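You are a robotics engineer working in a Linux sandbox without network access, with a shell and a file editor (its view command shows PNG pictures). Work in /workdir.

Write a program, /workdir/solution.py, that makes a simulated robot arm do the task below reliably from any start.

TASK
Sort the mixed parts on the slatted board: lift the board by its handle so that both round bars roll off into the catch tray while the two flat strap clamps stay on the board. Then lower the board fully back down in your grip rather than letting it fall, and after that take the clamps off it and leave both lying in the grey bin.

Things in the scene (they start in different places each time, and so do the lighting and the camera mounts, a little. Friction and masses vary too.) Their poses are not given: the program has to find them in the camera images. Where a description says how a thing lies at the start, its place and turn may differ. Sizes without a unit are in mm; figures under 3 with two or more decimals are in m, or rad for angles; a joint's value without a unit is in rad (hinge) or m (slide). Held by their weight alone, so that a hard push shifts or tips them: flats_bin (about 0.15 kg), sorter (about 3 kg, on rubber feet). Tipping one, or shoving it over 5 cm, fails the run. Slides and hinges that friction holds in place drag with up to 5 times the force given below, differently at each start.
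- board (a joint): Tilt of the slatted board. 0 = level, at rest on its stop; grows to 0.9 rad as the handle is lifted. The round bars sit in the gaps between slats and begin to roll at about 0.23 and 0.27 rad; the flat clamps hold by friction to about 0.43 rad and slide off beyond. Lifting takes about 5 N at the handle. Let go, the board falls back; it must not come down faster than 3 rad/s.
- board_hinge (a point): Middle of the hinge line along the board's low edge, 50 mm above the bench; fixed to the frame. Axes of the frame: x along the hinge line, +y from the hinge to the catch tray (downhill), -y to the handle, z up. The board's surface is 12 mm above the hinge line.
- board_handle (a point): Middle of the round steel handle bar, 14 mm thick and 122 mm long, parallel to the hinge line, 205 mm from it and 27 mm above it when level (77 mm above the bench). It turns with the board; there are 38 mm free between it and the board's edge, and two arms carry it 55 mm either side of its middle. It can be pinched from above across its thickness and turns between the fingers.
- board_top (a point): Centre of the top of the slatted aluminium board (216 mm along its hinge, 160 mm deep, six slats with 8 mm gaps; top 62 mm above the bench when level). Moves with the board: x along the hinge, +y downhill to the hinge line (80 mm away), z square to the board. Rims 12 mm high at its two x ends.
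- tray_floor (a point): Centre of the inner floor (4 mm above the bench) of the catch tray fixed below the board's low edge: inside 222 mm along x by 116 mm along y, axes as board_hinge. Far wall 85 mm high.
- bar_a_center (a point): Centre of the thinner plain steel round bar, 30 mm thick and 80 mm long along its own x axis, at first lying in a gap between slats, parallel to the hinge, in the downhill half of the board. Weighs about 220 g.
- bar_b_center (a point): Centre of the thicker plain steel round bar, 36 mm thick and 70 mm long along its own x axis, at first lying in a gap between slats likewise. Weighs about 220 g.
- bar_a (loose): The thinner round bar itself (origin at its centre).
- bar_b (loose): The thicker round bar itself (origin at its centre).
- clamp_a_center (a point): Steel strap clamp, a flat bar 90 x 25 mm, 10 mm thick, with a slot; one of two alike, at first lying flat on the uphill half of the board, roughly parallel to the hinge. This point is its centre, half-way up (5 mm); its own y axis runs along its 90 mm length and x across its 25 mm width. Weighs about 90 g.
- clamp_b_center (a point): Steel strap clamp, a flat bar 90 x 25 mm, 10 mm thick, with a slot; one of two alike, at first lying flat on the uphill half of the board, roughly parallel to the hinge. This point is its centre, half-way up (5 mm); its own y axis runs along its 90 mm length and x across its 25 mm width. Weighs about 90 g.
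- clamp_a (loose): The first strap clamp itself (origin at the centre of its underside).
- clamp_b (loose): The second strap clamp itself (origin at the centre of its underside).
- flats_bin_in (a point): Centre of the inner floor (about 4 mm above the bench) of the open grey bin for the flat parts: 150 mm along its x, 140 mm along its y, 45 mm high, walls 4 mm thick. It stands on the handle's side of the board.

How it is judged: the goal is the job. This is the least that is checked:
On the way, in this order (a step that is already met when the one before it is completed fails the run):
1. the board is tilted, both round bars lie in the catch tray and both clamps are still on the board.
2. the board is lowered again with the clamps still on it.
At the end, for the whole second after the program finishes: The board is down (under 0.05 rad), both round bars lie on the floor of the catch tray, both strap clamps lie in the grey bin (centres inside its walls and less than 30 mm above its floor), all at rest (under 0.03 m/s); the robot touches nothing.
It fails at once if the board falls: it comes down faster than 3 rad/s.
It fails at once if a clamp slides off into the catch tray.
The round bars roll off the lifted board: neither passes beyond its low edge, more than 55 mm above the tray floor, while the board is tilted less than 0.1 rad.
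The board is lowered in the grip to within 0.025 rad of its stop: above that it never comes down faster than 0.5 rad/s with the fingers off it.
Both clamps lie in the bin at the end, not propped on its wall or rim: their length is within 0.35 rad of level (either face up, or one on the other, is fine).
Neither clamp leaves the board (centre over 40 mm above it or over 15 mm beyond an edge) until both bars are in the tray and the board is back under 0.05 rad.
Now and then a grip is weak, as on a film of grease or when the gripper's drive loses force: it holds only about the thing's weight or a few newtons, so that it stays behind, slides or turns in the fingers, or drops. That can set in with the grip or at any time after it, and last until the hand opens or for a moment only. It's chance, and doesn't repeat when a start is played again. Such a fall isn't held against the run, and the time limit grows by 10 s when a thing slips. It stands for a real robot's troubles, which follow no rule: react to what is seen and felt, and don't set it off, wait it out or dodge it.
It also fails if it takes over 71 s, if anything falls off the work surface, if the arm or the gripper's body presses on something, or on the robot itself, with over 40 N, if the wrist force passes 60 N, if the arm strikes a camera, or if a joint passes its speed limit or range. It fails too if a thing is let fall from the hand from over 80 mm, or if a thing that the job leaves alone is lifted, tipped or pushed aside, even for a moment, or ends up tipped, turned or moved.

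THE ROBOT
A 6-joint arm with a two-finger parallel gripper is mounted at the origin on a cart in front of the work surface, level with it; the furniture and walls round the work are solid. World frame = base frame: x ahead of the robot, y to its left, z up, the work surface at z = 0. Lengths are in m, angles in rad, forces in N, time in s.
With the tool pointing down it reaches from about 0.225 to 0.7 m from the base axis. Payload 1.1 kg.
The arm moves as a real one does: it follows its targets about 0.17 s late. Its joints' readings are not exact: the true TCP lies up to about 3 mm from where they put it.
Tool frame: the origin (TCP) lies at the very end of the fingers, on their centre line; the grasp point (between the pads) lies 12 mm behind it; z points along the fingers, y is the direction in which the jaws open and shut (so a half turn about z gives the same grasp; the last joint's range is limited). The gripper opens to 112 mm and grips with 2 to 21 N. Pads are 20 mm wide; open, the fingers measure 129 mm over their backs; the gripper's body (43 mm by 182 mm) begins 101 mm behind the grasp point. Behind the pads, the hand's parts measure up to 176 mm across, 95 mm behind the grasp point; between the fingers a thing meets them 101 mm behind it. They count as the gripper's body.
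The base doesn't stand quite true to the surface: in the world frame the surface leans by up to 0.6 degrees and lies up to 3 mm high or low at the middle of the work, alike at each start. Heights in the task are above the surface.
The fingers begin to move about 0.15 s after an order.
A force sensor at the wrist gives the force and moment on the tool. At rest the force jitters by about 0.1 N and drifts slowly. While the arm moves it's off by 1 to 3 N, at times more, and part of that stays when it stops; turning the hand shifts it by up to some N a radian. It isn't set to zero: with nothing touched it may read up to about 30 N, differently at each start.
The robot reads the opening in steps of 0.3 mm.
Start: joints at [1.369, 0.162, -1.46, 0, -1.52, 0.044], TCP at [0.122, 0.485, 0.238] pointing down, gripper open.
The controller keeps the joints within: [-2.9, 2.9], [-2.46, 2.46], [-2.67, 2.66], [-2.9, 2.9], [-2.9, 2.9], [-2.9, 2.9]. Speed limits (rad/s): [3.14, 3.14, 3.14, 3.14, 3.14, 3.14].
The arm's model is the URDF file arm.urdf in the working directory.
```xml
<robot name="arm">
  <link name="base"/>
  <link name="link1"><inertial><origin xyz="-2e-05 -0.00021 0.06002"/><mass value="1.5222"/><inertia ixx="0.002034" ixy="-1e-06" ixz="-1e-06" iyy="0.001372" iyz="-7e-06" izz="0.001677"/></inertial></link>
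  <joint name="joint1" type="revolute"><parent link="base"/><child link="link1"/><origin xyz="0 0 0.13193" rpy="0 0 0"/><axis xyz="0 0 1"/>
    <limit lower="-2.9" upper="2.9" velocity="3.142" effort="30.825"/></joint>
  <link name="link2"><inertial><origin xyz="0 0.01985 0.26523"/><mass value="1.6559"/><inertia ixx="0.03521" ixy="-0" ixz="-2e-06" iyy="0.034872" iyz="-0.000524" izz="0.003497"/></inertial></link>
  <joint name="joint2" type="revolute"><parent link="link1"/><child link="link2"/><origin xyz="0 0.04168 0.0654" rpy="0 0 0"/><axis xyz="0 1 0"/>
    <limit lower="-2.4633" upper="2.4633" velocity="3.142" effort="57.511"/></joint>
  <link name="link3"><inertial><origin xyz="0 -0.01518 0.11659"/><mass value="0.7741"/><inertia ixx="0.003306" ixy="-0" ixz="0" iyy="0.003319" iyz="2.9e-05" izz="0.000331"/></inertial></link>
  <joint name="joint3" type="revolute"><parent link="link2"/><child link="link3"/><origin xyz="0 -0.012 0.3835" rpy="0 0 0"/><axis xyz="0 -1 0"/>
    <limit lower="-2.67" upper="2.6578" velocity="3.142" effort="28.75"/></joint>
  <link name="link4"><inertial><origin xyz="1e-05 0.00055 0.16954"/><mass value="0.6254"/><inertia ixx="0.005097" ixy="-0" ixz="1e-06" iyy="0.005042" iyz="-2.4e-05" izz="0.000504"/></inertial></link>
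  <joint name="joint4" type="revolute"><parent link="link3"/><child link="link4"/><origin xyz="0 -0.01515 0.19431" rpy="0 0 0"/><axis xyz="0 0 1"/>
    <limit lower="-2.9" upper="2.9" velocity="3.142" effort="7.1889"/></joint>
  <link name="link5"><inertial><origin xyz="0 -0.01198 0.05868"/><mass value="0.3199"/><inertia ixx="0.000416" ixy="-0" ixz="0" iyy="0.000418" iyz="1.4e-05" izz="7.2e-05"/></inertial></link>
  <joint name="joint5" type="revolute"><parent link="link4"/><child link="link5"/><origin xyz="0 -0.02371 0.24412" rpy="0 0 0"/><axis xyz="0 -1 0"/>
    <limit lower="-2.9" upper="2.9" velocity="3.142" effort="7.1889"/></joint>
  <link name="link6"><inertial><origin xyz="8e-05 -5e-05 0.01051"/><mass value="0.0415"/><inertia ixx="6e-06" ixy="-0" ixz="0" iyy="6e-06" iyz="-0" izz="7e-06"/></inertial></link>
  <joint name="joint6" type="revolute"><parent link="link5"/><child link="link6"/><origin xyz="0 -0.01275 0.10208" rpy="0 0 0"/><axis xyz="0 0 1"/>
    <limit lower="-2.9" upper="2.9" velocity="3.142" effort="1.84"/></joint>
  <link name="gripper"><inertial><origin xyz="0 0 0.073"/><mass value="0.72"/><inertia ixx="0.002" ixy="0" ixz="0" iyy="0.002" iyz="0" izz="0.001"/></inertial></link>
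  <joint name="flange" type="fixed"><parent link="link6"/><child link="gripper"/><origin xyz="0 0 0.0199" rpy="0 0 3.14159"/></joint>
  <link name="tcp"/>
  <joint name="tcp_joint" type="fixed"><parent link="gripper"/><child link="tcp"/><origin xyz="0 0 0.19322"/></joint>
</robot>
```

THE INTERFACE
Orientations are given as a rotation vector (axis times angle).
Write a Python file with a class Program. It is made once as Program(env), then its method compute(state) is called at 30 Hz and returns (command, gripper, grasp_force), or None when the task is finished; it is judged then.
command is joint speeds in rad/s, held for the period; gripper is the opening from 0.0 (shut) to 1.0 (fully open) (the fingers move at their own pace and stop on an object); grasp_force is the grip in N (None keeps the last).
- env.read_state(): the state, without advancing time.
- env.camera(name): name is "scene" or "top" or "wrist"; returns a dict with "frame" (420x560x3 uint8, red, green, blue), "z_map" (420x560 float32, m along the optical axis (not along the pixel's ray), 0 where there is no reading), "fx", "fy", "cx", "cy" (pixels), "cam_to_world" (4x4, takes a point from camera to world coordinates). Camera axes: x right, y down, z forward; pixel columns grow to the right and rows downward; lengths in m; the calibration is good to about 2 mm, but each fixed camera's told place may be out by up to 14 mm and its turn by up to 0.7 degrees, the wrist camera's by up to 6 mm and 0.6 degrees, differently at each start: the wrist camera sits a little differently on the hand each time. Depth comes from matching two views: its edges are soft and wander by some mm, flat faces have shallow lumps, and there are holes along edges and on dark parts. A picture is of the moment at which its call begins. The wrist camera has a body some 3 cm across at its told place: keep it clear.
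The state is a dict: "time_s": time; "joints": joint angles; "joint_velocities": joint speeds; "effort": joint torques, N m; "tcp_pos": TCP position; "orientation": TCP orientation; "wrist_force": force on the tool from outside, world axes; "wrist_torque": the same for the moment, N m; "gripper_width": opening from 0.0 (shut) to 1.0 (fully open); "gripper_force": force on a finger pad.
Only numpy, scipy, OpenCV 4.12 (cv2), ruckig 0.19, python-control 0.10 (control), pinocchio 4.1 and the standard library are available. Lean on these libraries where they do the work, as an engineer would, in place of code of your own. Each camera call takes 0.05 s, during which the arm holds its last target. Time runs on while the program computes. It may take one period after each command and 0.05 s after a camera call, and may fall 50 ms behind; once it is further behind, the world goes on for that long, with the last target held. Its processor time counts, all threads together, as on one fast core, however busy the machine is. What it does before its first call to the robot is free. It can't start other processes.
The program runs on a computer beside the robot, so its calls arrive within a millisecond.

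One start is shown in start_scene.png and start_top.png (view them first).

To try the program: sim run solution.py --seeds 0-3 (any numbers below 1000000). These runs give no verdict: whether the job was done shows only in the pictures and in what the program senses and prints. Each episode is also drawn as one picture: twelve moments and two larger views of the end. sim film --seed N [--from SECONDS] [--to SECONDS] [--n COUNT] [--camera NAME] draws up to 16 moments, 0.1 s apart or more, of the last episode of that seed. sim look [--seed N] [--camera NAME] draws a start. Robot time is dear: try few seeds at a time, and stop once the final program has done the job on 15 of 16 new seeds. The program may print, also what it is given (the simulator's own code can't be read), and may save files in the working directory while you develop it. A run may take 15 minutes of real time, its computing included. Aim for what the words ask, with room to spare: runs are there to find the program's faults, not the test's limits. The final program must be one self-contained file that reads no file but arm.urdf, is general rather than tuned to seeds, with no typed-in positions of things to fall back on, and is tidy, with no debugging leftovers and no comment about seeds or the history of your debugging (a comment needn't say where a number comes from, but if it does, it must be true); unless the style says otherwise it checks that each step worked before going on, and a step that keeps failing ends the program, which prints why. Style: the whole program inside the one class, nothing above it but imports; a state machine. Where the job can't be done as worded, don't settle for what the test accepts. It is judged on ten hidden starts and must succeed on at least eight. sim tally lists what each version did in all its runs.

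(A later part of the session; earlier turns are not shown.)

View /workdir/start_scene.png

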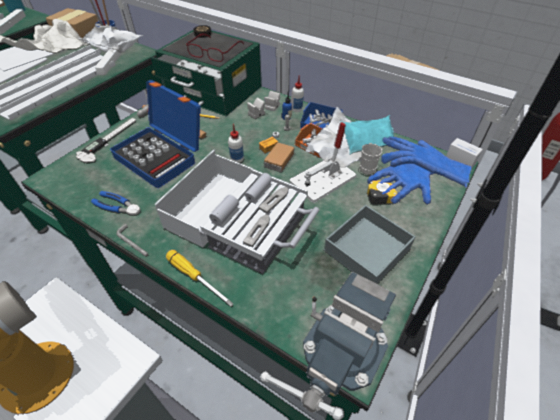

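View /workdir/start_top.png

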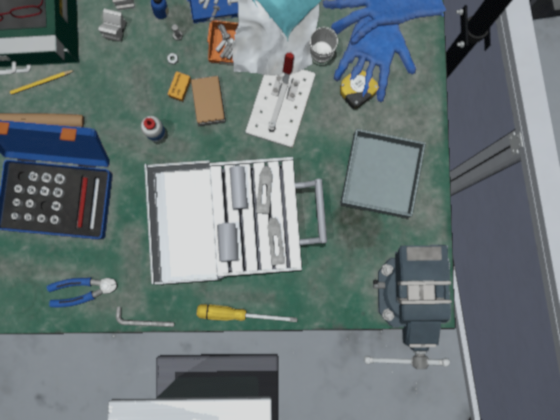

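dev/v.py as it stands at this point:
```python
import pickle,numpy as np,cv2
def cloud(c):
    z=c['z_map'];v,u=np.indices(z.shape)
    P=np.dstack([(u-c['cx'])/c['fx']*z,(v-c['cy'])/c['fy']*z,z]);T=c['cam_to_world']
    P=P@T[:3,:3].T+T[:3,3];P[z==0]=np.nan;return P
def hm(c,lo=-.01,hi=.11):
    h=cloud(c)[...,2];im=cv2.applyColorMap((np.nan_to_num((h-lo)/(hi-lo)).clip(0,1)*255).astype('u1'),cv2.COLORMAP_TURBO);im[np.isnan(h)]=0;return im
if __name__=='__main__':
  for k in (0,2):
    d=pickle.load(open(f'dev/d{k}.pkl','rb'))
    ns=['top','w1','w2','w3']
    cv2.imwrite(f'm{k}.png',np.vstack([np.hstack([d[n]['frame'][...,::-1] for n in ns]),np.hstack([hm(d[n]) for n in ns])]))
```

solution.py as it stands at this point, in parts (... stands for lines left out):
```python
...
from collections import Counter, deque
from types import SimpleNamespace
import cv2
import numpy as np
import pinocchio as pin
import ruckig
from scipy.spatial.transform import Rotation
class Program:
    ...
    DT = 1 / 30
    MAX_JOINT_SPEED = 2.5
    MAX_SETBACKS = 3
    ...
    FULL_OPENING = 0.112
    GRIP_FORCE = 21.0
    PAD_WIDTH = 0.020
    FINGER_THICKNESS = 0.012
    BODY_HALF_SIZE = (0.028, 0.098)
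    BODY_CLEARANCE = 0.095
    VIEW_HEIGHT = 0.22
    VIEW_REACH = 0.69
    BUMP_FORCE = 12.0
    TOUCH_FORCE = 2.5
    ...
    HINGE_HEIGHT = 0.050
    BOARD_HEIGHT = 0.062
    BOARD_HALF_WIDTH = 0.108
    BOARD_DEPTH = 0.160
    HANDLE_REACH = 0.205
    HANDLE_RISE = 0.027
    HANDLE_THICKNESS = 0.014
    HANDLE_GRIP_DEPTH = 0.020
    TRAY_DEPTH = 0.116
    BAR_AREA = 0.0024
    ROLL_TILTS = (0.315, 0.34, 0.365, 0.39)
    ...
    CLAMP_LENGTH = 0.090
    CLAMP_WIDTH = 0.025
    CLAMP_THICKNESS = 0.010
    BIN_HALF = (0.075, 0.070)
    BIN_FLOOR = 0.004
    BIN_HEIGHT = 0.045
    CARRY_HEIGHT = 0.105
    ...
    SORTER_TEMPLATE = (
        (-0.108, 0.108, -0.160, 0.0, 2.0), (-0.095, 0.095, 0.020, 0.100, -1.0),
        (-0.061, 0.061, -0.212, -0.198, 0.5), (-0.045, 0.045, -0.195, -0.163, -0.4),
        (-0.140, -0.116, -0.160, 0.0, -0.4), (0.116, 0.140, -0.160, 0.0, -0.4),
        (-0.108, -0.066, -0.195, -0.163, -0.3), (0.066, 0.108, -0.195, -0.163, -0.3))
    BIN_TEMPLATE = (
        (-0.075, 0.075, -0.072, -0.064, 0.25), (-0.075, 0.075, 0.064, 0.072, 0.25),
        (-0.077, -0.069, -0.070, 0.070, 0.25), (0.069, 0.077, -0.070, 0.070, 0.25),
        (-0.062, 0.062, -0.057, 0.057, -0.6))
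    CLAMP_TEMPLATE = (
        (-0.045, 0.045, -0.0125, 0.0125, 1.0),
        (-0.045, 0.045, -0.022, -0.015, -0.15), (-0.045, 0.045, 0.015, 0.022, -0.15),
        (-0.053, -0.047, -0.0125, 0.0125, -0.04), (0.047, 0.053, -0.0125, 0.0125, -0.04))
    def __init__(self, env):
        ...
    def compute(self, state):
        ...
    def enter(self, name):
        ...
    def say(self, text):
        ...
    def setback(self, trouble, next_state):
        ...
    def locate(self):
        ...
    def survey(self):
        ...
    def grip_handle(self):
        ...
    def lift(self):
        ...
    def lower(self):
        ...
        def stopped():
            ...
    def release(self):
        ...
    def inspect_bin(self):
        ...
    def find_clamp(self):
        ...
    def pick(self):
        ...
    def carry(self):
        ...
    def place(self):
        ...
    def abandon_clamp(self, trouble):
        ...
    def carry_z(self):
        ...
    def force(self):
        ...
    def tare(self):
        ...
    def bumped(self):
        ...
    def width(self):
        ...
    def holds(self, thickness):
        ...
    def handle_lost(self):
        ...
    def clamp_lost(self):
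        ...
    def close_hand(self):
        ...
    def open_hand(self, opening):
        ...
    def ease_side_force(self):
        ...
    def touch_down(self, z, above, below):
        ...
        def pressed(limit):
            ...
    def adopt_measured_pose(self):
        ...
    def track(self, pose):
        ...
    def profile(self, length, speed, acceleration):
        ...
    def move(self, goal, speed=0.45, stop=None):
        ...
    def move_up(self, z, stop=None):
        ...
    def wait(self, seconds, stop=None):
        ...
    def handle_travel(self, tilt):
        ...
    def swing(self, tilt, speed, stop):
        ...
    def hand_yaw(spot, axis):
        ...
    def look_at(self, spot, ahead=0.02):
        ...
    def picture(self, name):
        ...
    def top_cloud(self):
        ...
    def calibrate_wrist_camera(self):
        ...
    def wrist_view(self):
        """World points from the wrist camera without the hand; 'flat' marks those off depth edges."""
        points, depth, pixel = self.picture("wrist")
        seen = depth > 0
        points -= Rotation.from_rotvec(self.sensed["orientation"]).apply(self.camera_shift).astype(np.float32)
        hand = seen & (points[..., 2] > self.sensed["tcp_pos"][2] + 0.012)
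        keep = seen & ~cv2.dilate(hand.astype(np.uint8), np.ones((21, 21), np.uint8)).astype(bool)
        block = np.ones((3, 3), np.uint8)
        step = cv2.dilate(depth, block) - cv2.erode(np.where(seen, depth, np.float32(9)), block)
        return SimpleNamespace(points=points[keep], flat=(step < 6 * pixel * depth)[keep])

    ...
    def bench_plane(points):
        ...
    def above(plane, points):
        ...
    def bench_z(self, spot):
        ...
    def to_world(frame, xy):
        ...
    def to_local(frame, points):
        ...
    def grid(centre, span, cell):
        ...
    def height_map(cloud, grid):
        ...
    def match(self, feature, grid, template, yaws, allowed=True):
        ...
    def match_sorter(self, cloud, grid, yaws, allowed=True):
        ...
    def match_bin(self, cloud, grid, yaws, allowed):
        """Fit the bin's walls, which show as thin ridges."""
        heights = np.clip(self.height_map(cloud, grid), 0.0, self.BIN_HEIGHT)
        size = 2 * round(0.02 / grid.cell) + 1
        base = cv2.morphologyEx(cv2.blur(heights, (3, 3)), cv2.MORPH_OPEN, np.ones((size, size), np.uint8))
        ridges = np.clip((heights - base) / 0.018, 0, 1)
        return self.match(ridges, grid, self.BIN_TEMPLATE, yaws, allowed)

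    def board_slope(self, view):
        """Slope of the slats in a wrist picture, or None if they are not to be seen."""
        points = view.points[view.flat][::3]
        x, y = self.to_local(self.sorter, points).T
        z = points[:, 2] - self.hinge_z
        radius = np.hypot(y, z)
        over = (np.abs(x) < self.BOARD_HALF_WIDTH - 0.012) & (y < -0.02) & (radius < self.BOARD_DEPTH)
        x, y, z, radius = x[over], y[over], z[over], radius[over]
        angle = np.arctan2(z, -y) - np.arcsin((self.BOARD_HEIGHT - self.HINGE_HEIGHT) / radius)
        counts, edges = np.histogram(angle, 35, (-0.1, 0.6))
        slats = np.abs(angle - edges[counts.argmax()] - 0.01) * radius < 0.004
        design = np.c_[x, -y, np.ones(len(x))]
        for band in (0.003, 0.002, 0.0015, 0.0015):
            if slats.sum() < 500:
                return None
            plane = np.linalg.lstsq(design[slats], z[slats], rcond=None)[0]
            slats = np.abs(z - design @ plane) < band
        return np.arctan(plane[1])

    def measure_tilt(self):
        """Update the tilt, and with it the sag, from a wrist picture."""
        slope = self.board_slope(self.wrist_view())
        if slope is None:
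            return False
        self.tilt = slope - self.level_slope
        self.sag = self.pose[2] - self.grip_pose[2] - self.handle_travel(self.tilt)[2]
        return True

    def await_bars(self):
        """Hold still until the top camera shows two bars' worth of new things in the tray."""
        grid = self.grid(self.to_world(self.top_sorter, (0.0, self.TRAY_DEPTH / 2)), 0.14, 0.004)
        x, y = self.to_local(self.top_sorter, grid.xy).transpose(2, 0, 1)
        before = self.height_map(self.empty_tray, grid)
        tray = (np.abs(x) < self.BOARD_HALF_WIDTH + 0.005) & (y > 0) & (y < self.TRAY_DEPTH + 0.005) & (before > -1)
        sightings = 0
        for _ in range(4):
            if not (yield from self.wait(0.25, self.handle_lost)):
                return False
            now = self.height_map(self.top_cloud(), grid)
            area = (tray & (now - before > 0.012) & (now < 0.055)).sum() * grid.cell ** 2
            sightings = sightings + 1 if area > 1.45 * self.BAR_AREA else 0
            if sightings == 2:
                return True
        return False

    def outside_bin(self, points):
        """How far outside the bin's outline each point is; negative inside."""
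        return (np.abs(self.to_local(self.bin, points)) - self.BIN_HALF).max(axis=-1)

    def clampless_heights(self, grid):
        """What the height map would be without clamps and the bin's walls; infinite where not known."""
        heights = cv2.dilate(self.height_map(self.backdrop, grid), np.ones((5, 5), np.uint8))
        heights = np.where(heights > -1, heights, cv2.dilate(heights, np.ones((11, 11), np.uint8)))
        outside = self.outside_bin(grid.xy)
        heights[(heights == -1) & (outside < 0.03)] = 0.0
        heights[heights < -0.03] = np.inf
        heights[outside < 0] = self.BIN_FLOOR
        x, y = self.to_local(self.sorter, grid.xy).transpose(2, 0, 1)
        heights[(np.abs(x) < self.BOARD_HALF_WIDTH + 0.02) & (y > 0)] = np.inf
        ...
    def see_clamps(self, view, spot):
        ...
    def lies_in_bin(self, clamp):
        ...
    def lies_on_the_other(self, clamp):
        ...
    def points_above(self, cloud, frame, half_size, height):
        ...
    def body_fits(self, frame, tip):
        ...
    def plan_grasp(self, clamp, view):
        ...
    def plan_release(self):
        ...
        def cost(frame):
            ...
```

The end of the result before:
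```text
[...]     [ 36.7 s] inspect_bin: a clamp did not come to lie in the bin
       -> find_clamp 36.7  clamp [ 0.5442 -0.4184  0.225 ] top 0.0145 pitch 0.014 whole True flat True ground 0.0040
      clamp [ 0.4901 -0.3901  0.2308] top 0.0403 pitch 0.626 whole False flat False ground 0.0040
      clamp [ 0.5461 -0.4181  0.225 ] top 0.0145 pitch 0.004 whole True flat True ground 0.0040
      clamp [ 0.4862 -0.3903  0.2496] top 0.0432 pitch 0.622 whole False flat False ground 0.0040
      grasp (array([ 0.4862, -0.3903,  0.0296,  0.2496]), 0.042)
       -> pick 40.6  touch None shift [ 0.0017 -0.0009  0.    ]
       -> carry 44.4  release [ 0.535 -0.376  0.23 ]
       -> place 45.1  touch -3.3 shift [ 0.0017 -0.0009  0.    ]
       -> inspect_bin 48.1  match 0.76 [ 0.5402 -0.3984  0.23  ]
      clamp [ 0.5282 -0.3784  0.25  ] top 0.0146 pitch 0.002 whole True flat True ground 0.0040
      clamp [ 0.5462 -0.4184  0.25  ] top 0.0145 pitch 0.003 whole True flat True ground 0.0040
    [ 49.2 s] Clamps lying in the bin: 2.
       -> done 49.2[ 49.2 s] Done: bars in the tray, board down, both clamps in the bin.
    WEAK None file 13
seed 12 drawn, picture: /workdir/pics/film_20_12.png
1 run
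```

```bash
cd /workdir; cat > dev/tray.py <<'E'
import sys;sys.path.insert(0,'.')
import pickle,numpy as np
from solution import Program
class Env:
    def camera(s,n): return s.c
for k in range(9):
    L,S=pickle.load(open(f'dev/r/{k}.pkl','rb'));e=Env();p=Program(e);o=[]
    for n,state,st,c in S:
        e.c=c;p.sensed=st
        if state=='locate': list(p.locate())
        elif n=='top':
            g=p.grid(p.to_world(p.top_sorter,(0,.058)),.14,.004);x,y=p.to_local(p.top_sorter,g.xy).transpose(2,0,1);b=p.height_map(p.empty_tray,g);now=p.height_map(p.top_cloud(),g)
            t=(abs(x)<.113)&(y>0)&(y<.121)&(b>-1);m=t&(now-b>.012)&(now<.055)
            o.append((round((m&(x<0)).sum()*16e-6/.0024,2),round((m&(x>=0)).sum()*16e-6/.0024,2)))
    print(k,[tuple(map(float,a)) for a in o])
E
python3 dev/tray.py; sed -n 1,345p solution.py; python3 -m pyflakes solution.py; awk 'length>120' solution.py
```

```text
0 [(1.39, 1.32), (1.29, 1.3)]
1 [(1.18, 1.29), (1.19, 1.32)]
2 [(0.99, 1.6), (0.87, 1.73)]
3 [(1.25, 0.94), (1.11, 0.85)]
4 [(0.85, 1.49), (0.77, 1.29)]
5 [(0.83, 1.33), (0.8, 1.54)]
6 [(0.99, 1.1), (0.9, 0.97)]
7 [(0.91, 1.56), (0.8, 1.57)]
8 [(1.24, 1.05), (1.12, 0.91)]
"""Tip the round bars off the slatted board, lower it, and put the strap clamps in the grey bin."""
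from collections import Counter, deque
from types import SimpleNamespace

import cv2
import numpy as np
import pinocchio as pin
import ruckig
from scipy.spatial.transform import Rotation


class Program:
    """A state machine. Each state is a generator that yields joint speeds and returns the next state.

    locate -> survey -> grip_handle -> lift -> lower -> release
           -> inspect_bin -> find_clamp -> pick -> carry -> place -> inspect_bin ... -> done

    The hand always points down, so its pose is (x, y, z, yaw). A thing's frame is (x, y, yaw).
    Point clouds hold world x, world y and height above the bench.
    """

    DT = 1 / 30
    MAX_JOINT_SPEED = 2.5
    MAX_SETBACKS = 3

    # Hand
    FULL_OPENING = 0.112
    GRIP_FORCE = 21.0
    PAD_WIDTH = 0.020
    FINGER_THICKNESS = 0.012
    BODY_HALF_SIZE = (0.028, 0.098)
    BODY_CLEARANCE = 0.095
    VIEW_HEIGHT = 0.22
    VIEW_REACH = 0.69
    BUMP_FORCE = 12.0
    TOUCH_FORCE = 2.5

    # Sorter, in the frame of its hinge
    HINGE_HEIGHT = 0.050
    BOARD_HEIGHT = 0.062
    BOARD_HALF_WIDTH = 0.108
    BOARD_DEPTH = 0.160
    HANDLE_REACH = 0.205
    HANDLE_RISE = 0.027
    HANDLE_THICKNESS = 0.014
    HANDLE_GRIP_DEPTH = 0.020
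    TRAY_DEPTH = 0.116
    BAR_AREA = 0.0024
    ROLL_TILTS = (0.315, 0.34, 0.365, 0.39)

    # Clamps and bin
    CLAMP_LENGTH = 0.090
    CLAMP_WIDTH = 0.025
    CLAMP_THICKNESS = 0.010
    BIN_HALF = (0.075, 0.070)
    BIN_FLOOR = 0.004
    BIN_HEIGHT = 0.045
    CARRY_HEIGHT = 0.105

    # Templates: boxes of (x from, x to, y from, y to, weight of the box's mean)
    SORTER_TEMPLATE = (
        (-0.108, 0.108, -0.160, 0.0, 2.0), (-0.095, 0.095, 0.020, 0.100, -1.0),
        (-0.061, 0.061, -0.212, -0.198, 0.5), (-0.045, 0.045, -0.195, -0.163, -0.4),
        (-0.140, -0.116, -0.160, 0.0, -0.4), (0.116, 0.140, -0.160, 0.0, -0.4),
        (-0.108, -0.066, -0.195, -0.163, -0.3), (0.066, 0.108, -0.195, -0.163, -0.3))
    BIN_TEMPLATE = (
        (-0.075, 0.075, -0.072, -0.064, 0.25), (-0.075, 0.075, 0.064, 0.072, 0.25),
        (-0.077, -0.069, -0.070, 0.070, 0.25), (0.069, 0.077, -0.070, 0.070, 0.25),
        (-0.062, 0.062, -0.057, 0.057, -0.6))
    CLAMP_TEMPLATE = (
        (-0.045, 0.045, -0.0125, 0.0125, 1.0),
        (-0.045, 0.045, -0.022, -0.015, -0.15), (-0.045, 0.045, 0.015, 0.022, -0.15),
        (-0.053, -0.047, -0.0125, 0.0125, -0.04), (0.047, 0.053, -0.0125, 0.0125, -0.04))

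    def __init__(self, env):
        cv2.setNumThreads(1)
        self.env = env
        self.model = pin.buildModelFromUrdf("arm.urdf")
        self.data = self.model.createData()
        self.tcp_frame = self.model.getFrameId("tcp")

        self.sensed = None
        self.forces = deque(maxlen=3)
        self.free_force = np.zeros(3)       # wrist reading with nothing touched
        self.joints = None                  # joint target
        self.pose = None                    # hand target
        self.opening = self.FULL_OPENING

        self.camera_shift = None            # error of the wrist camera's told place, tool frame
        self.bench = None                   # bench plane in the latest wrist picture
        self.touch_offset = None            # felt height minus seen height
        self.empty_tray = None              # the top camera's first cloud
        self.top_sorter = None              # the sorter as the top camera places it
        self.sorter = None
        self.bin = None
        self.board_cloud = None
        self.bin_cloud = None
        self.backdrop = None                # the wrist camera's first clouds, with the bin left out

        self.hinge_z = None
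        self.level_slope = 0.0
        self.grip_pose = None
        self.tilt = 0.0
        self.sag = 0.0                      # how far the handle hangs below the hand's target
        self.bars_sorted = False

        self.binned = 0
        self.expected = 0                   # how many clamps should be in the bin by now
        self.clamp = None
        self.hang = 0.0                     # how far the held clamp reaches below the fingertips
        self.last_felt_at = None            # where the pads last had something between them
        self.lost_at = None

        self.setbacks = Counter()
        self.fatal_trouble = None
        self.state = None
        self.step = None
        self.enter("locate")

    # ------------------------------------------------------------------ state machine

    def compute(self, state):
        self.sensed = state
        self.forces.append(np.array(state["wrist_force"]))
        if state["gripper_force"] > 0.5 and self.width() > 0.007:
            self.last_felt_at = np.array(state["tcp_pos"][:2])
        while self.state not in ("done", "failed"):
            try:
                return next(self.step), self.opening / self.FULL_OPENING, self.GRIP_FORCE
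            except StopIteration as finished:
                self.enter(finished.value)
        return None

    def enter(self, name):
        """Switch state. Before giving up, the board is put down and let go if that can be done."""
        can_put_down = name in ("lower", "release") and self.setbacks["lower"] < self.MAX_SETBACKS
        self.state = "failed" if self.fatal_trouble and not can_put_down else name
        if self.state == "failed":
            self.say(f"Giving up: {self.fatal_trouble}.")
        elif self.state == "done":
            self.say("Done: bars in the tray, board down, both clamps in the bin.")
        else:
            self.step = getattr(self, name)()

    def say(self, text):
        print(f"[{self.sensed['time_s']:5.1f} s] {text}")

    def setback(self, trouble, next_state):
        """Note that the present state did not work; returns the state that is to put it right."""
        self.say(f"{self.state}: {trouble}")
        self.setbacks[self.state] += 1
        if self.setbacks[self.state] >= self.MAX_SETBACKS:
            self.fatal_trouble = f"'{self.state}' failed {self.MAX_SETBACKS} times, last because {trouble}"
        return next_state

    # ------------------------------------------------------------------ states: the board

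    def locate(self):
        """Find the sorter and the bin roughly, with the top camera."""
        self.adopt_measured_pose()
        yield from self.wait(0.1)
        cloud = self.top_cloud()
        grid = self.grid((0.4, 0.0), 0.7, 0.005)
        score, sorter = self.match_sorter(cloud, grid, np.arange(-np.pi, np.pi, 0.07))
        if score < 2.8:
            return self.setback("the sorter is not to be seen", "locate")

        grid = self.grid(self.to_world(sorter, (0.0, -self.HANDLE_REACH - 0.1)), 0.35, 0.004)
        handle_side = self.to_local(sorter, grid.xy)[..., 1] < -self.BOARD_DEPTH - 0.06
        uneven = (np.abs(self.height_map(cloud, grid) - self.BIN_FLOOR) > 0.012).astype(np.float32)
        clear_floor = cv2.blur(uneven, (21, 21)) < 0.15
        score, flats_bin = self.match_bin(cloud, grid, np.arange(0, np.pi, 0.07), handle_side & clear_floor)
        if score < 0.3:
            return self.setback("the bin is not to be seen", "locate")
        self.empty_tray, self.top_sorter = cloud, sorter
        self.sorter, self.bin = sorter, flats_bin
        return "survey"

    def survey(self):
        """Measure the level board and its handle closely, with the wrist camera."""
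        view = yield from self.look_at(self.to_world(self.sorter, (0.0, -0.14)))
        grid = self.grid(self.to_world(self.sorter, (0.0, 0.0)), 0.3, 0.002)
        near = np.linalg.norm(grid.xy - self.sorter[:2], axis=-1) < 0.05
        score, sorter = self.match_sorter(
            view.cloud, grid, self.sorter[2] + np.arange(-0.08, 0.081, 0.01), near)
        local = self.to_local(sorter, view.cloud)
        crest = ((np.abs(local[:, 0]) < 0.045) & (np.abs(local[:, 1] + self.HANDLE_REACH) < 0.015)
                 & (np.abs(view.cloud[:, 2] - self.HINGE_HEIGHT - self.HANDLE_RISE - 0.005) < 0.006))
        if score < 2.4 or crest.sum() < 200:
            return self.setback("the level board and its handle are not to be seen", "survey")
        sorter[:2] = self.to_world(sorter, (0.0, np.median(local[crest, 1]) + self.HANDLE_REACH))
        self.sorter = sorter
        self.hinge_z = self.bench_z(sorter) + self.HINGE_HEIGHT
        slope = self.board_slope(view)
        if slope is None or abs(slope) > 0.04:
            return self.setback("the board is not level", "survey")
        self.level_slope = slope
        self.board_cloud = view.cloud
        return "grip_handle"

    def grip_handle(self):
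        """Pinch the middle of the handle from above."""
        spot = self.to_world(self.sorter, (0.0, -self.HANDLE_REACH))
        z = self.bench_z(spot) + self.HINGE_HEIGHT + self.HANDLE_RISE - self.HANDLE_GRIP_DEPTH
        grip = np.array([*spot, z, self.hand_yaw(spot, self.sorter[2])])
        self.opening = 0.038
        yield from self.move(grip + (0, 0, 0.05, 0))
        yield from self.wait(0.3)
        self.tare()
        if not (yield from self.move(grip, 0.08, self.bumped)):
            yield from self.move_up(self.VIEW_HEIGHT)
            return self.setback("the fingers struck something beside the handle", "survey")
        yield from self.wait(0.3)
        self.tare()
        yield from self.close_hand()
        if not self.holds(self.HANDLE_THICKNESS):
            return self.setback("the fingers missed the handle", "release")
        yield from self.ease_side_force()
        self.grip_pose, self.tilt, self.sag = self.pose.copy(), 0.0, 0.0
        return "lift"

    def lift(self):
        """Tilt the board no further than it takes for both bars to roll into the tray."""
        for tilt in (0.18, *self.ROLL_TILTS):
            yield from self.swing(tilt, 0.2 if tilt < 0.2 else 0.13, self.handle_lost)
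            yield from self.wait(0.3)
            if self.handle_lost():
                return self.setback("the handle slipped out of the fingers", "release")
            if not self.measure_tilt():
                return self.setback("the board's tilt is not to be seen", "lower")
            if self.sag - (self.pose[2] - self.sensed["tcp_pos"][2]) > 0.008:
                return self.setback("the handle is sliding in the fingers", "lower")
            if tilt in self.ROLL_TILTS and (yield from self.await_bars()):
                self.bars_sorted = True
                self.say(f"Both bars are in the tray; tilt {self.tilt:.3f} rad.")
                return "lower"
        return self.setback("the bars did not both roll into the tray", "lower")

    def lower(self):
        """Bring the board down in the grip until its stop is felt."""
        if not self.handle_lost():
            self.measure_tilt()
        if self.tilt > 0.09:
            yield from self.swing(0.09, 0.25, self.handle_lost)
            yield from self.wait(0.3)
            if not self.handle_lost():
                self.measure_tilt()

        def stopped():
            return self.handle_lost() or self.force()[2] > self.TOUCH_FORCE

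        if self.tilt > 0.025:
            yield from self.swing(0.025, 0.15, stopped)
        yield from self.swing(-0.05, 0.045, stopped)
        yield from self.wait(0.2)
        if self.handle_lost():
            return self.setback("the handle slipped out of the fingers", "release")
        if not self.measure_tilt() or self.tilt > 0.015:
            return self.setback("the board is not yet on its stop", "lower")
        self.say(f"The board is down; tilt {self.tilt:.3f} rad.")
        return "release"

    def release(self):
        """Let go of the handle; start over if the bars are not sorted."""
        yield from self.open_hand(0.038)
        yield from self.move_up(0.15)
        return "inspect_bin" if self.bars_sorted else "survey"

    # ------------------------------------------------------------------ states: the clamps

    def inspect_bin(self):
        """Measure the bin and see which clamps lie in it."""
        view = yield from self.look_at(self.bin[:2], ahead=0.045)
        grid = self.grid(self.bin[:2], 0.18, 0.002)
        near = np.linalg.norm(grid.xy - self.bin[:2], axis=-1) < 0.06
        turns = np.arange(-0.15, 0.151, 0.025)
        score, flats_bin = self.match_bin(
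            view.raw_cloud, grid, self.bin[2] + np.r_[turns, turns + np.pi / 2], near)
        if score < 0.3:
            return self.setback("the bin is not to be seen", "inspect_bin")
        self.bin, self.bin_cloud = flats_bin, view.cloud
        if self.backdrop is None:
            self.backdrop = np.vstack([self.board_cloud, view.cloud])
            of_bin = (self.outside_bin(self.backdrop) < 0.015) & (self.backdrop[:, 2] < self.BIN_HEIGHT + 0.01)
            self.backdrop[of_bin, 2] = 0.0

        binned = [clamp for clamp in self.see_clamps(view, self.bin[:2]) if self.lies_in_bin(clamp)]
        self.binned = 2 if any(self.lies_on_the_other(clamp) for clamp in binned) else len(binned)
        self.say(f"Clamps lying in the bin: {self.binned}.")
        if self.binned == 2:
            return "done"
        expected, self.expected = self.expected, self.binned
        if self.binned < expected:
            return self.setback("a clamp did not come to lie in the bin", "find_clamp")
        return "find_clamp"

    def find_clamp(self):
        """Look for a clamp still to be moved: where one was lost, on the board, round the bin."""
        spots = [self.to_world(self.sorter, (0.0, -0.12)), self.bin[:2]]
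        if self.lost_at is not None:
            spots.insert(0, self.lost_at)
        self.lost_at = None
        trouble = "a clamp is nowhere to be seen"
        for spot in spots:
            view = yield from self.look_at(spot)
            clamps = self.see_clamps(view, spot)
            loose = [clamp for clamp in clamps if not self.lies_in_bin(clamp)]
            if len(clamps) - len(loose) > self.binned:
                self.expected = len(clamps) - len(loose)
                return "inspect_bin"
            if loose and not loose[0].whole:
                spot = loose[0].frame[:2]
                view = yield from self.look_at(spot)
                loose = [clamp for clamp in self.see_clamps(view, spot) if not self.lies_in_bin(clamp)]
            for clamp in loose:
                if self.plan_grasp(clamp, view):
                    self.clamp = clamp
                    return "pick"
                trouble = "there is no room for the fingers beside a clamp"
        return self.setback(trouble, "inspect_bin")

    def pick(self):
        """Straddle the clamp, feel for what it lies on, grip it and raise it."""
        clamp, grasp = self.clamp, self.clamp.grasp
        self.opening = clamp.opening
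        yield from self.move([*grasp[:2], max(grasp[2] + 0.04, self.carry_z()), grasp[3]])
        yield from self.wait(0.25)
        self.tare()
        offset = self.touch_offset or 0.0
        margin = 0.011 if self.touch_offset is None else 0.007
        felt = yield from self.touch_down(grasp[2] + offset, margin, margin if clamp.flat else 0.0)
        if felt is not None:
            if felt > grasp[2] + offset + margin - 0.001:
                yield from self.move_up(self.carry_z())
                return self.setback("the fingers landed on something beside the clamp", "find_clamp")
            if clamp.flat:
                offset = felt - grasp[2]
            yield from self.move([*grasp[:2], felt + 0.002, grasp[3]])
            yield from self.wait(0.15)
        self.last_felt_at = grasp[:2]
        yield from self.close_hand()
        sizes = [self.CLAMP_LENGTH] if clamp.by_ends else [self.CLAMP_WIDTH, self.CLAMP_THICKNESS]
        if not sizes[-1] - 0.003 < self.width() < sizes[0] + 0.004:
            return (yield from self.abandon_clamp("the fingers missed the clamp"))
        if felt is not None and clamp.flat:
```

```bash
cd /workdir; python3 - <<'E'
s=open('solution.py').read()
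def rep(a,b):
    global s
    assert s.count(a)==1,(a,s.count(a))
    s=s.replace(a,b)
def sect(a,b,t):
    global s
    i=s.index(a);j=s.index(b)
    s=s[:i]+t+s[j:]
rep('self.setbacks["lower"] < self.MAX_SETBACKS','self.setbacks[name] < self.MAX_SETBACKS')
rep("    BAR_AREA = 0.0024\n","    BARS_VOLUME = 145e-6                    # both bars with the space beneath them\n")
rep("""        slope = self.board_slope(view)
        if slope is None or abs(slope) > 0.04:
            return self.setback("the board is not level", "survey")
        self.level_slope = slope
""","""        board = self.see_board(view)
        if board is None or abs(board.slope) > 0.04:
            return self.setback("the board is not level", "survey")
        self.level_slope = board.slope
""")
rep("""        yield from self.move_up(0.15)
""","""        yield from self.move_up(0.15)
        yield from self.wait(0.25)
        board = self.see_board(self.wrist_view())
        if board is None or board.slope - self.level_slope > 0.025:
            return self.setback("the board is not seen to lie level", "release")
""")
rep('"""Let go of the handle; start over','"""Let go of the handle and see that the board lies level; start over')
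sect("    def board_slope","    def outside_bin",'''    def see_board(self, view):
        """The slats' slope in a wrist picture and whether a bar lies on them; None if they are not seen."""
        points = view.points[view.flat][::3]
        x, y = self.to_local(self.sorter, points).T
        z = points[:, 2] - self.hinge_z
        radius = np.hypot(y, z)
        over = (np.abs(x) < self.BOARD_HALF_WIDTH - 0.012) & (y < 0) & (radius > 0.02) & (radius < self.BOARD_DEPTH)
        x, y, z, radius = x[over], y[over], z[over], radius[over]
        angle = np.arctan2(z, -y) - np.arcsin((self.BOARD_HEIGHT - self.HINGE_HEIGHT) / radius)
        counts, edges = np.histogram(angle, 35, (-0.1, 0.6))
        slats = np.abs(angle - edges[counts.argmax()] - 0.01) * radius < 0.004
        design = np.c_[x, -y, np.ones(len(x))]
        for band in (0.003, 0.002, 0.0015, 0.0015):
            if slats.sum() < 500:
                return None
            plane = np.linalg.lstsq(design[slats], z[slats], rcond=None)[0]
            above_slats = z - design @ plane
            slats = np.abs(above_slats) < band
        return SimpleNamespace(slope=np.arctan(plane[1]),
                               has_bar=(above_slats > 2.2 * self.CLAMP_THICKNESS).sum() > 200)

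    def measure_tilt(self):
        """Update the tilt, and with it the sag, from a wrist picture. Returns the board as seen, or None."""
        board = self.see_board(self.wrist_view())
        if board:
            self.tilt = board.slope - self.level_slope
            self.sag = self.pose[2] - self.grip_pose[2] - self.handle_travel(self.tilt)[2]
        return board

    def tray_contents(self):
        """Volume of what has come into the tray since the start, by the top camera."""
        grid = self.grid(self.to_world(self.top_sorter, (0.0, self.TRAY_DEPTH / 2)), 0.14, 0.004)
        x, y = self.to_local(self.top_sorter, grid.xy).transpose(2, 0, 1)
        before, now = self.height_map(self.empty_tray, grid), self.height_map(self.top_cloud(), grid)
        tray = (np.abs(x) < self.BOARD_HALF_WIDTH + 0.005) & (y > 0) & (y < self.TRAY_DEPTH + 0.005)
        new = tray & (before > -1) & (now - before > 0.008) & (now < 0.055)
        return (now - before)[new].sum() * grid.cell ** 2

    def await_bars(self):
        """Hold still until the bars are twice in a row seen to be off the board and in the tray."""
        sightings = 0
        for _ in range(4):
            if not (yield from self.wait(0.25, self.handle_lost)):
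                return False
            board = self.measure_tilt()
            rolled = board and not board.has_bar and self.tray_contents() > 0.6 * self.BARS_VOLUME
            sightings = sightings + 1 if rolled else 0
            if sightings == 2:
                return True
        return False

''')
rep('''        if not self.handle_lost():
            self.measure_tilt()
        if self.tilt > 0.09:''','''        if self.tilt > 0.09:''')
open('solution.py','w').write(s)
E
cat > dev/tray.py <<'E'
import sys;sys.path.insert(0,'.')
import pickle,numpy as np
from solution import Program
class Env:
    def camera(s,n): return s.c
for k in range(12):
    L,S=pickle.load(open(f'dev/r/{k}.pkl','rb'));e=Env();p=Program(e);o=[]
    for n,state,st,c in S:
        e.c=c;p.sensed=st
        if state=='locate': list(p.locate())
        elif state=='survey': list(p.survey())
        elif n=='top': o.append('V%.2f'%(p.tray_contents()/p.BARS_VOLUME))
        elif state in('lift','lower'): b=p.see_board(p.wrist_view());o.append('%.3f%s'%(b.slope-p.level_slope,'*' if b.has_bar else ''))
    print(k,*o)
E
python3 dev/tray.py
```

```text
0 0.154 0.313 V1.21 V1.16 0.332 0.097 0.001
1 0.156 0.312 V1.13 V1.12 0.314 0.112 0.005
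2 0.158 0.322 V1.16 V1.14 0.328 0.099 0.002
3 0.173 0.313 V1.00 V0.92 0.314 0.094 0.000
4 0.178 0.317 V1.11 V0.97 0.317 0.103 0.000
5 0.157 0.222 0.226 0.111 -0.001 0.160 0.328 V0.99 V1.04 0.329 0.102 0.002
6 0.156 0.312 V0.97 V0.86 0.314 0.109 -0.000
7 0.158 0.321 V1.09 V1.12 0.327
8 0.160 0.326 V1.02 V0.97 0.327
9 0.177 0.317 V0.97 V0.95 0.317 0.111 0.000
10 0.157 0.322 V1.07 V1.09 0.328 0.099 0.001
11 0.159 0.327 V1.06 V1.06 0.328 0.080 -0.000
```

```bash
cd /workdir; python3 - <<'E'
s=open('solution.py').read()
a='''        hand = seen & (points[..., 2] > self.sensed["tcp_pos"][2] + 0.012)
'''
b='''        x, y, z = cv2.split(points - np.asarray(self.sensed["tcp_pos"], np.float32))
        hand = seen & (z > 0.012) & (np.hypot(x, y) < self.width() / 2 + 0.07)
'''
assert a in s
s=s.replace(a,b).replace("> 0.6 * self.BARS_VOLUME","> 0.65 * self.BARS_VOLUME")
open('solution.py','w').write(s)
E
python3 dev/tray.py; python3 dev/rep.py 12; awk 'length>120' solution.py
```

```text
0 0.154 0.313 V1.21 V1.16 0.332 0.098 -0.000
1 0.156 0.312 V1.13 V1.12 0.314 0.112 0.000
2 0.158 0.322 V1.16 V1.14 0.328 0.099 -0.001
3 0.173 0.313 V1.00 V0.92 0.314 0.093 -0.001
4 0.178 0.317 V1.11 V0.97 0.317 0.104 -0.001
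5 0.157 0.222 0.226 0.111 -0.001 0.160 0.328 V0.99 V1.04 0.329 0.101 -0.001
6 0.156 0.312 V0.97 V0.86 0.314 0.108 -0.000
7 0.158 0.321 V1.09 V1.12 0.327
8 0.160 0.326 V1.02 V0.97 0.327
9 0.177 0.317 V0.97 V0.95 0.317 0.112 -0.001
10 0.157 0.322 V1.07 V1.09 0.328 0.099 -0.003
11 0.159 0.327 V1.06 V1.06 0.328 0.080 -0.002
17.3333
   True [ 0.4315 -0.1055 -0.    ] top 0.0731 pitch 0.00 whole 1 ground 0.062 True [ 0.4315 -0.1055  0.0656  0.    ] 0.042
   True [ 0.5355 -0.1155  0.075 ] top 0.0731 pitch 0.00 whole 1 ground 0.062 True [ 0.5355 -0.1155  0.065   0.075 ] 0.042
28.7833
   True [ 0.5369 -0.1144  0.075 ] top 0.0732 pitch 0.00 whole 1 ground 0.062 True [ 0.5369 -0.1144  0.0651  0.075 ] 0.042
37.9667
   True [ 0.5214 -0.2996  0.0956] top 0.0105 pitch 0.00 whole 0 ground 0.002 True [ 0.5214 -0.2996  0.0043 -1.4752] 0.106
39.2417
   True [ 0.546  -0.4201  0.225 ] top 0.0146 pitch 0.01 whole 1 ground 0.004 True [ 0.546  -0.4201  0.0056  0.225 ] 0.042
   True [ 0.52   -0.3061  0.25  ] top 0.0105 pitch 0.01 whole 1 ground 0.002 True [ 0.52   -0.3061  0.0047 -1.3208] 0.106
```

```bash
cd /workdir; cat > dev/x.py <<'E'
import sys;sys.path.insert(0,'.');sys.path.insert(0,'dev')
import pickle,numpy as np,cv2
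from v import hm
o=[]
for k in (1,4):
    L,S=pickle.load(open(f'dev/r/{k}.pkl','rb'))
    o.append(np.hstack([x for n,s,st,c in S if n=='wrist' and s=='lift' for x in (c['frame'][...,::-1],hm(c,0,.15))]))
cv2.imwrite('m.png',np.vstack(o))
E
python3 dev/x.py
```

View /workdir/m.png

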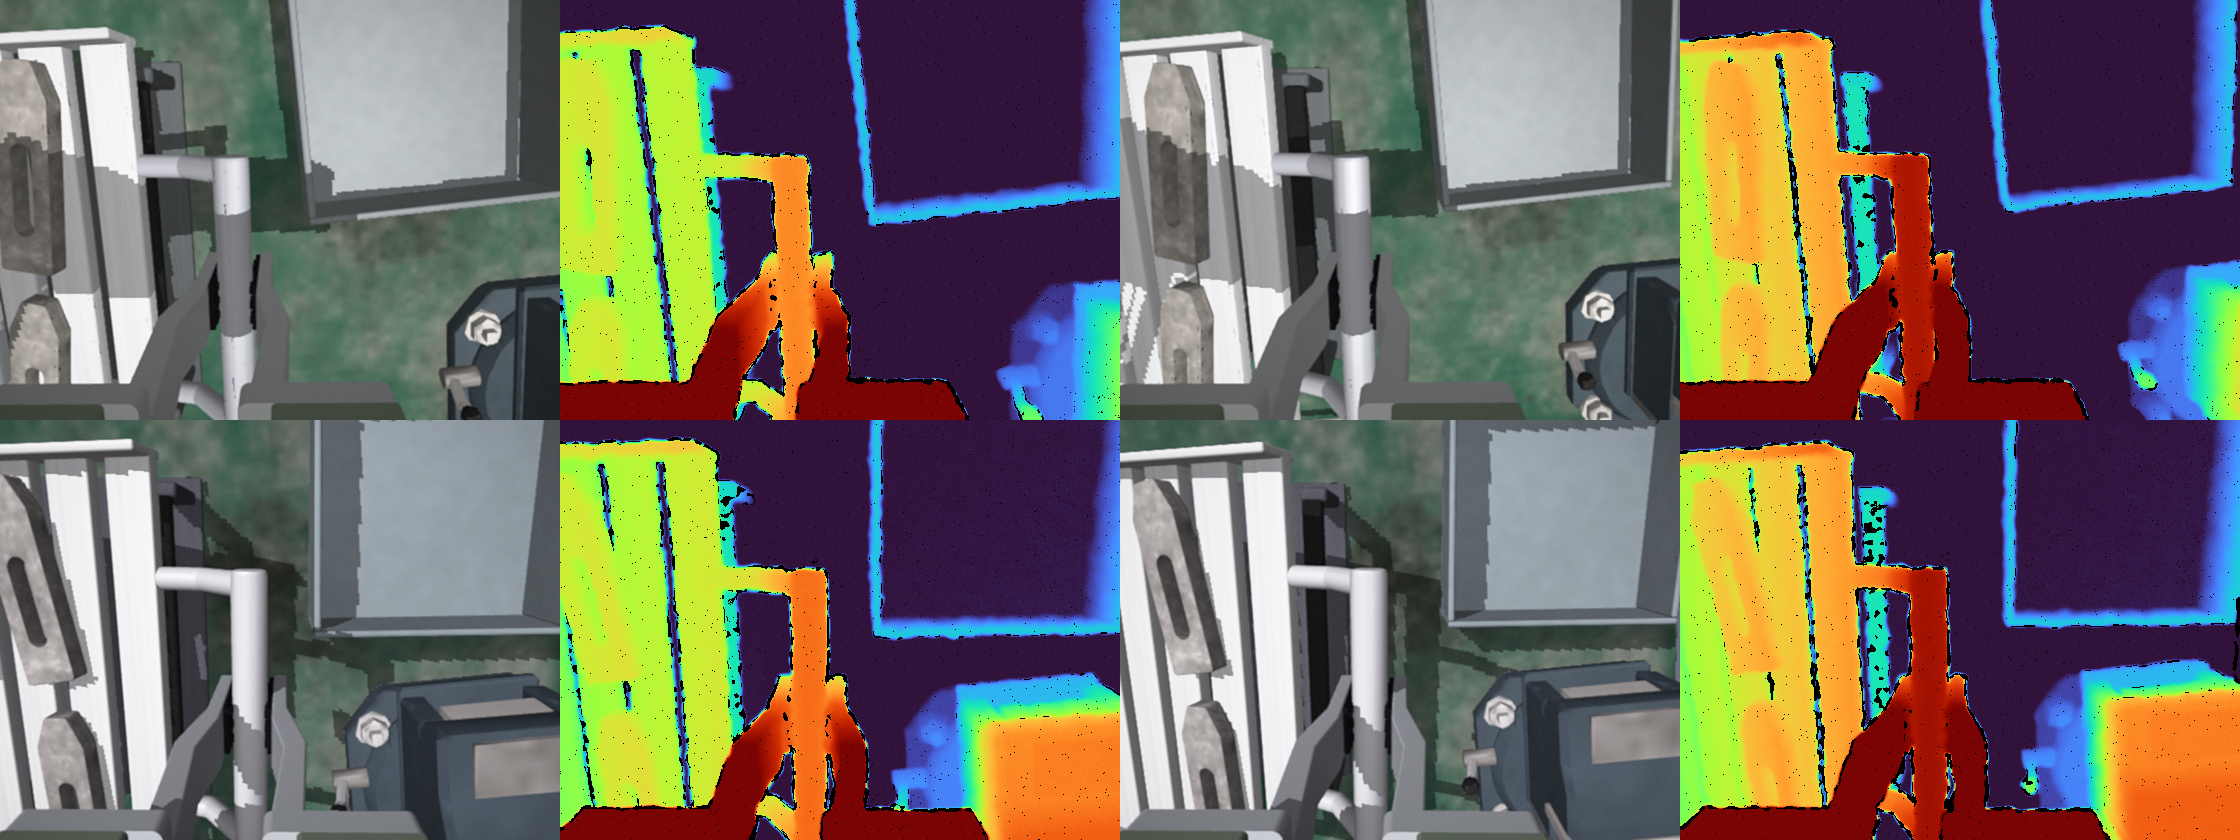

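```bash
cd /workdir; python3 - <<'E'
s=open('solution.py').read()
def rep(a,b):
    global s
    assert s.count(a)==1,(a,s.count(a))
    s=s.replace(a,b)
def sect(a,b,t):
    global s
    i=s.index(a);j=s.index(b)
    s=s[:i]+t+s[j:]
rep("""        board = self.see_board(view)
        if board is None or abs(board.slope) > 0.04:
            return self.setback("the board is not level", "survey")
        self.level_slope = board.slope
""","""        slope = self.board_slope(view)
        if slope is None or abs(slope) > 0.04:
            return self.setback("the board is not level", "survey")
        self.level_slope = slope
""")
rep("""        board = self.see_board(self.wrist_view())
        if board is None or board.slope - self.level_slope > 0.025:""","""        slope = self.board_slope(self.wrist_view())
        if slope is None or slope - self.level_slope > 0.025:""")
rep('''        if self.tilt > 0.09:''','''        if not self.handle_lost():
            self.measure_tilt()
        if self.tilt > 0.09:''')
sect("    def see_board","    def outside_bin",'''    def board_slope(self, view):
        """Slope of the slats in a wrist picture, or None if they are not to be seen."""
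        points = view.points[view.flat][::3]
        x, y = self.to_local(self.sorter, points).T
        z = points[:, 2] - self.hinge_z
        radius = np.hypot(y, z)
        over = (np.abs(x) < self.BOARD_HALF_WIDTH - 0.012) & (y < -0.02) & (radius < self.BOARD_DEPTH)
        x, y, z, radius = x[over], y[over], z[over], radius[over]
        angle = np.arctan2(z, -y) - np.arcsin((self.BOARD_HEIGHT - self.HINGE_HEIGHT) / radius)
        counts, edges = np.histogram(angle, 35, (-0.1, 0.6))
        slats = np.abs(angle - edges[counts.argmax()] - 0.01) * radius < 0.004
        design = np.c_[x, -y, np.ones(len(x))]
        for band in (0.003, 0.002, 0.0015, 0.0015):
            if slats.sum() < 500:
                return None
            plane = np.linalg.lstsq(design[slats], z[slats], rcond=None)[0]
            slats = np.abs(z - design @ plane) < band
        return np.arctan(plane[1])

    def measure_tilt(self):
        """Update the tilt, and with it the sag, from a wrist picture."""
        slope = self.board_slope(self.wrist_view())
        if slope is None:
            return False
        self.tilt = slope - self.level_slope
        self.sag = self.pose[2] - self.grip_pose[2] - self.handle_travel(self.tilt)[2]
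        return True

    def see_bars(self):
        """By the top camera: the area of bar left on the board, and the volume that has come into the tray."""
        grid = self.grid(self.top_sorter[:2], 0.18, 0.004)
        x, y = self.to_local(self.top_sorter, grid.xy).transpose(2, 0, 1)
        before, now = self.height_map(self.empty_tray, grid), self.height_map(self.top_cloud(), grid)
        between_rims = np.abs(x) < self.BOARD_HALF_WIDTH + 0.005
        above_slats = now - self.BOARD_HEIGHT + y * np.tan(self.tilt)
        left = between_rims & (y < 0) & (y > -self.BOARD_DEPTH / 2) & (above_slats > 0.02) & (above_slats < 0.045)
        tray = between_rims & (y > 0) & (y < self.TRAY_DEPTH + 0.005)
        new = tray & (before > -1) & (now - before > 0.008) & (now < 0.055)
        return left.sum() * grid.cell ** 2, (now - before)[new].sum() * grid.cell ** 2

    def await_bars(self):
        """Hold still until the bars are twice in a row seen to be off the board and in the tray."""
        sightings = 0
        for _ in range(4):
            if not (yield from self.wait(0.25, self.handle_lost)):
                return False
            area, volume = self.see_bars()
            rolled = area < 0.35 * self.BAR_AREA and volume > 0.68 * self.BARS_VOLUME
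            sightings = sightings + 1 if rolled else 0
            if sightings == 2:
                return True
        return False

''')
rep("    BARS_VOLUME =","    BAR_AREA = 0.0024                       # one bar, from above\n    BARS_VOLUME =")
open('solution.py','w').write(s)
E
cat > dev/tray.py <<'E'
import sys;sys.path.insert(0,'.')
import pickle,numpy as np
from solution import Program
class Env:
    def camera(s,n): return s.c
for k in range(12):
    L,S=pickle.load(open(f'dev/r/{k}.pkl','rb'));e=Env();p=Program(e);o=[]
    for n,state,st,c in S:
        e.c=c;p.sensed=st
        if state=='locate': list(p.locate())
        if state=='survey': list(p.survey())
        elif n=='top': a,v=p.see_bars();o.append('A%.2f V%.2f'%(a/p.BAR_AREA,v/p.BARS_VOLUME))
        elif state in('lift',): p.tilt=p.board_slope(p.wrist_view())-p.level_slope
    print(k,*o,sep=' | ')
E
python3 dev/tray.py; awk 'length>120' solution.py
```

```text
0 | A2.18 V0.00 | A0.08 V1.22 | A0.08 V1.15
1 | A1.88 V0.00 | A0.09 V1.09 | A0.06 V1.09
2 | A1.99 V0.00 | A0.30 V1.16 | A0.35 V1.14
3 | A2.05 V0.00 | A0.03 V0.98 | A0.05 V0.93
4 | A2.05 V0.00 | A0.02 V1.11 | A0.01 V0.99
5 | A1.99 V0.00 | A0.31 V1.01 | A0.33 V1.06
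6 | A1.88 V0.00 | A0.06 V0.93 | A0.07 V0.88
7 | A1.99 V0.00 | A0.40 V1.12 | A0.37 V1.15
8 | A2.05 V0.00 | A0.07 V1.01 | A0.13 V0.94
9 | A2.05 V0.00 | A0.03 V0.99 | A0.03 V0.96
10 | A1.99 V0.00 | A0.38 V1.08 | A0.34 V1.10
11 | A2.05 V0.00 | A0.05 V1.01 | A0.11 V1.03
```

```bash
cd /workdir; python3 - <<'E'
s=open('solution.py').read()
s=s.replace("""        tray = between_rims &""","""        left = cv2.morphologyEx(left.astype(np.uint8), cv2.MORPH_OPEN, np.ones((3, 3), np.uint8))
        tray = between_rims &""").replace("area < 0.35 *","area < 0.45 *")
open('solution.py','w').write(s)
E
python3 dev/tray.py
```

```text
0 | A2.07 V0.00 | A0.00 V1.22 | A0.00 V1.15
1 | A1.81 V0.00 | A0.00 V1.09 | A0.00 V1.09
2 | A1.93 V0.00 | A0.00 V1.16 | A0.00 V1.14
3 | A1.99 V0.00 | A0.00 V0.98 | A0.00 V0.93
4 | A2.03 V0.00 | A0.00 V1.11 | A0.00 V0.99
5 | A1.93 V0.00 | A0.00 V1.01 | A0.00 V1.06
6 | A1.81 V0.00 | A0.00 V0.93 | A0.00 V0.88
7 | A1.93 V0.00 | A0.00 V1.12 | A0.00 V1.15
8 | A1.99 V0.00 | A0.00 V1.01 | A0.00 V0.94
9 | A2.03 V0.00 | A0.00 V0.99 | A0.00 V0.96
10 | A1.93 V0.00 | A0.00 V1.08 | A0.00 V1.10
11 | A1.99 V0.00 | A0.00 V1.01 | A0.00 V1.03
```

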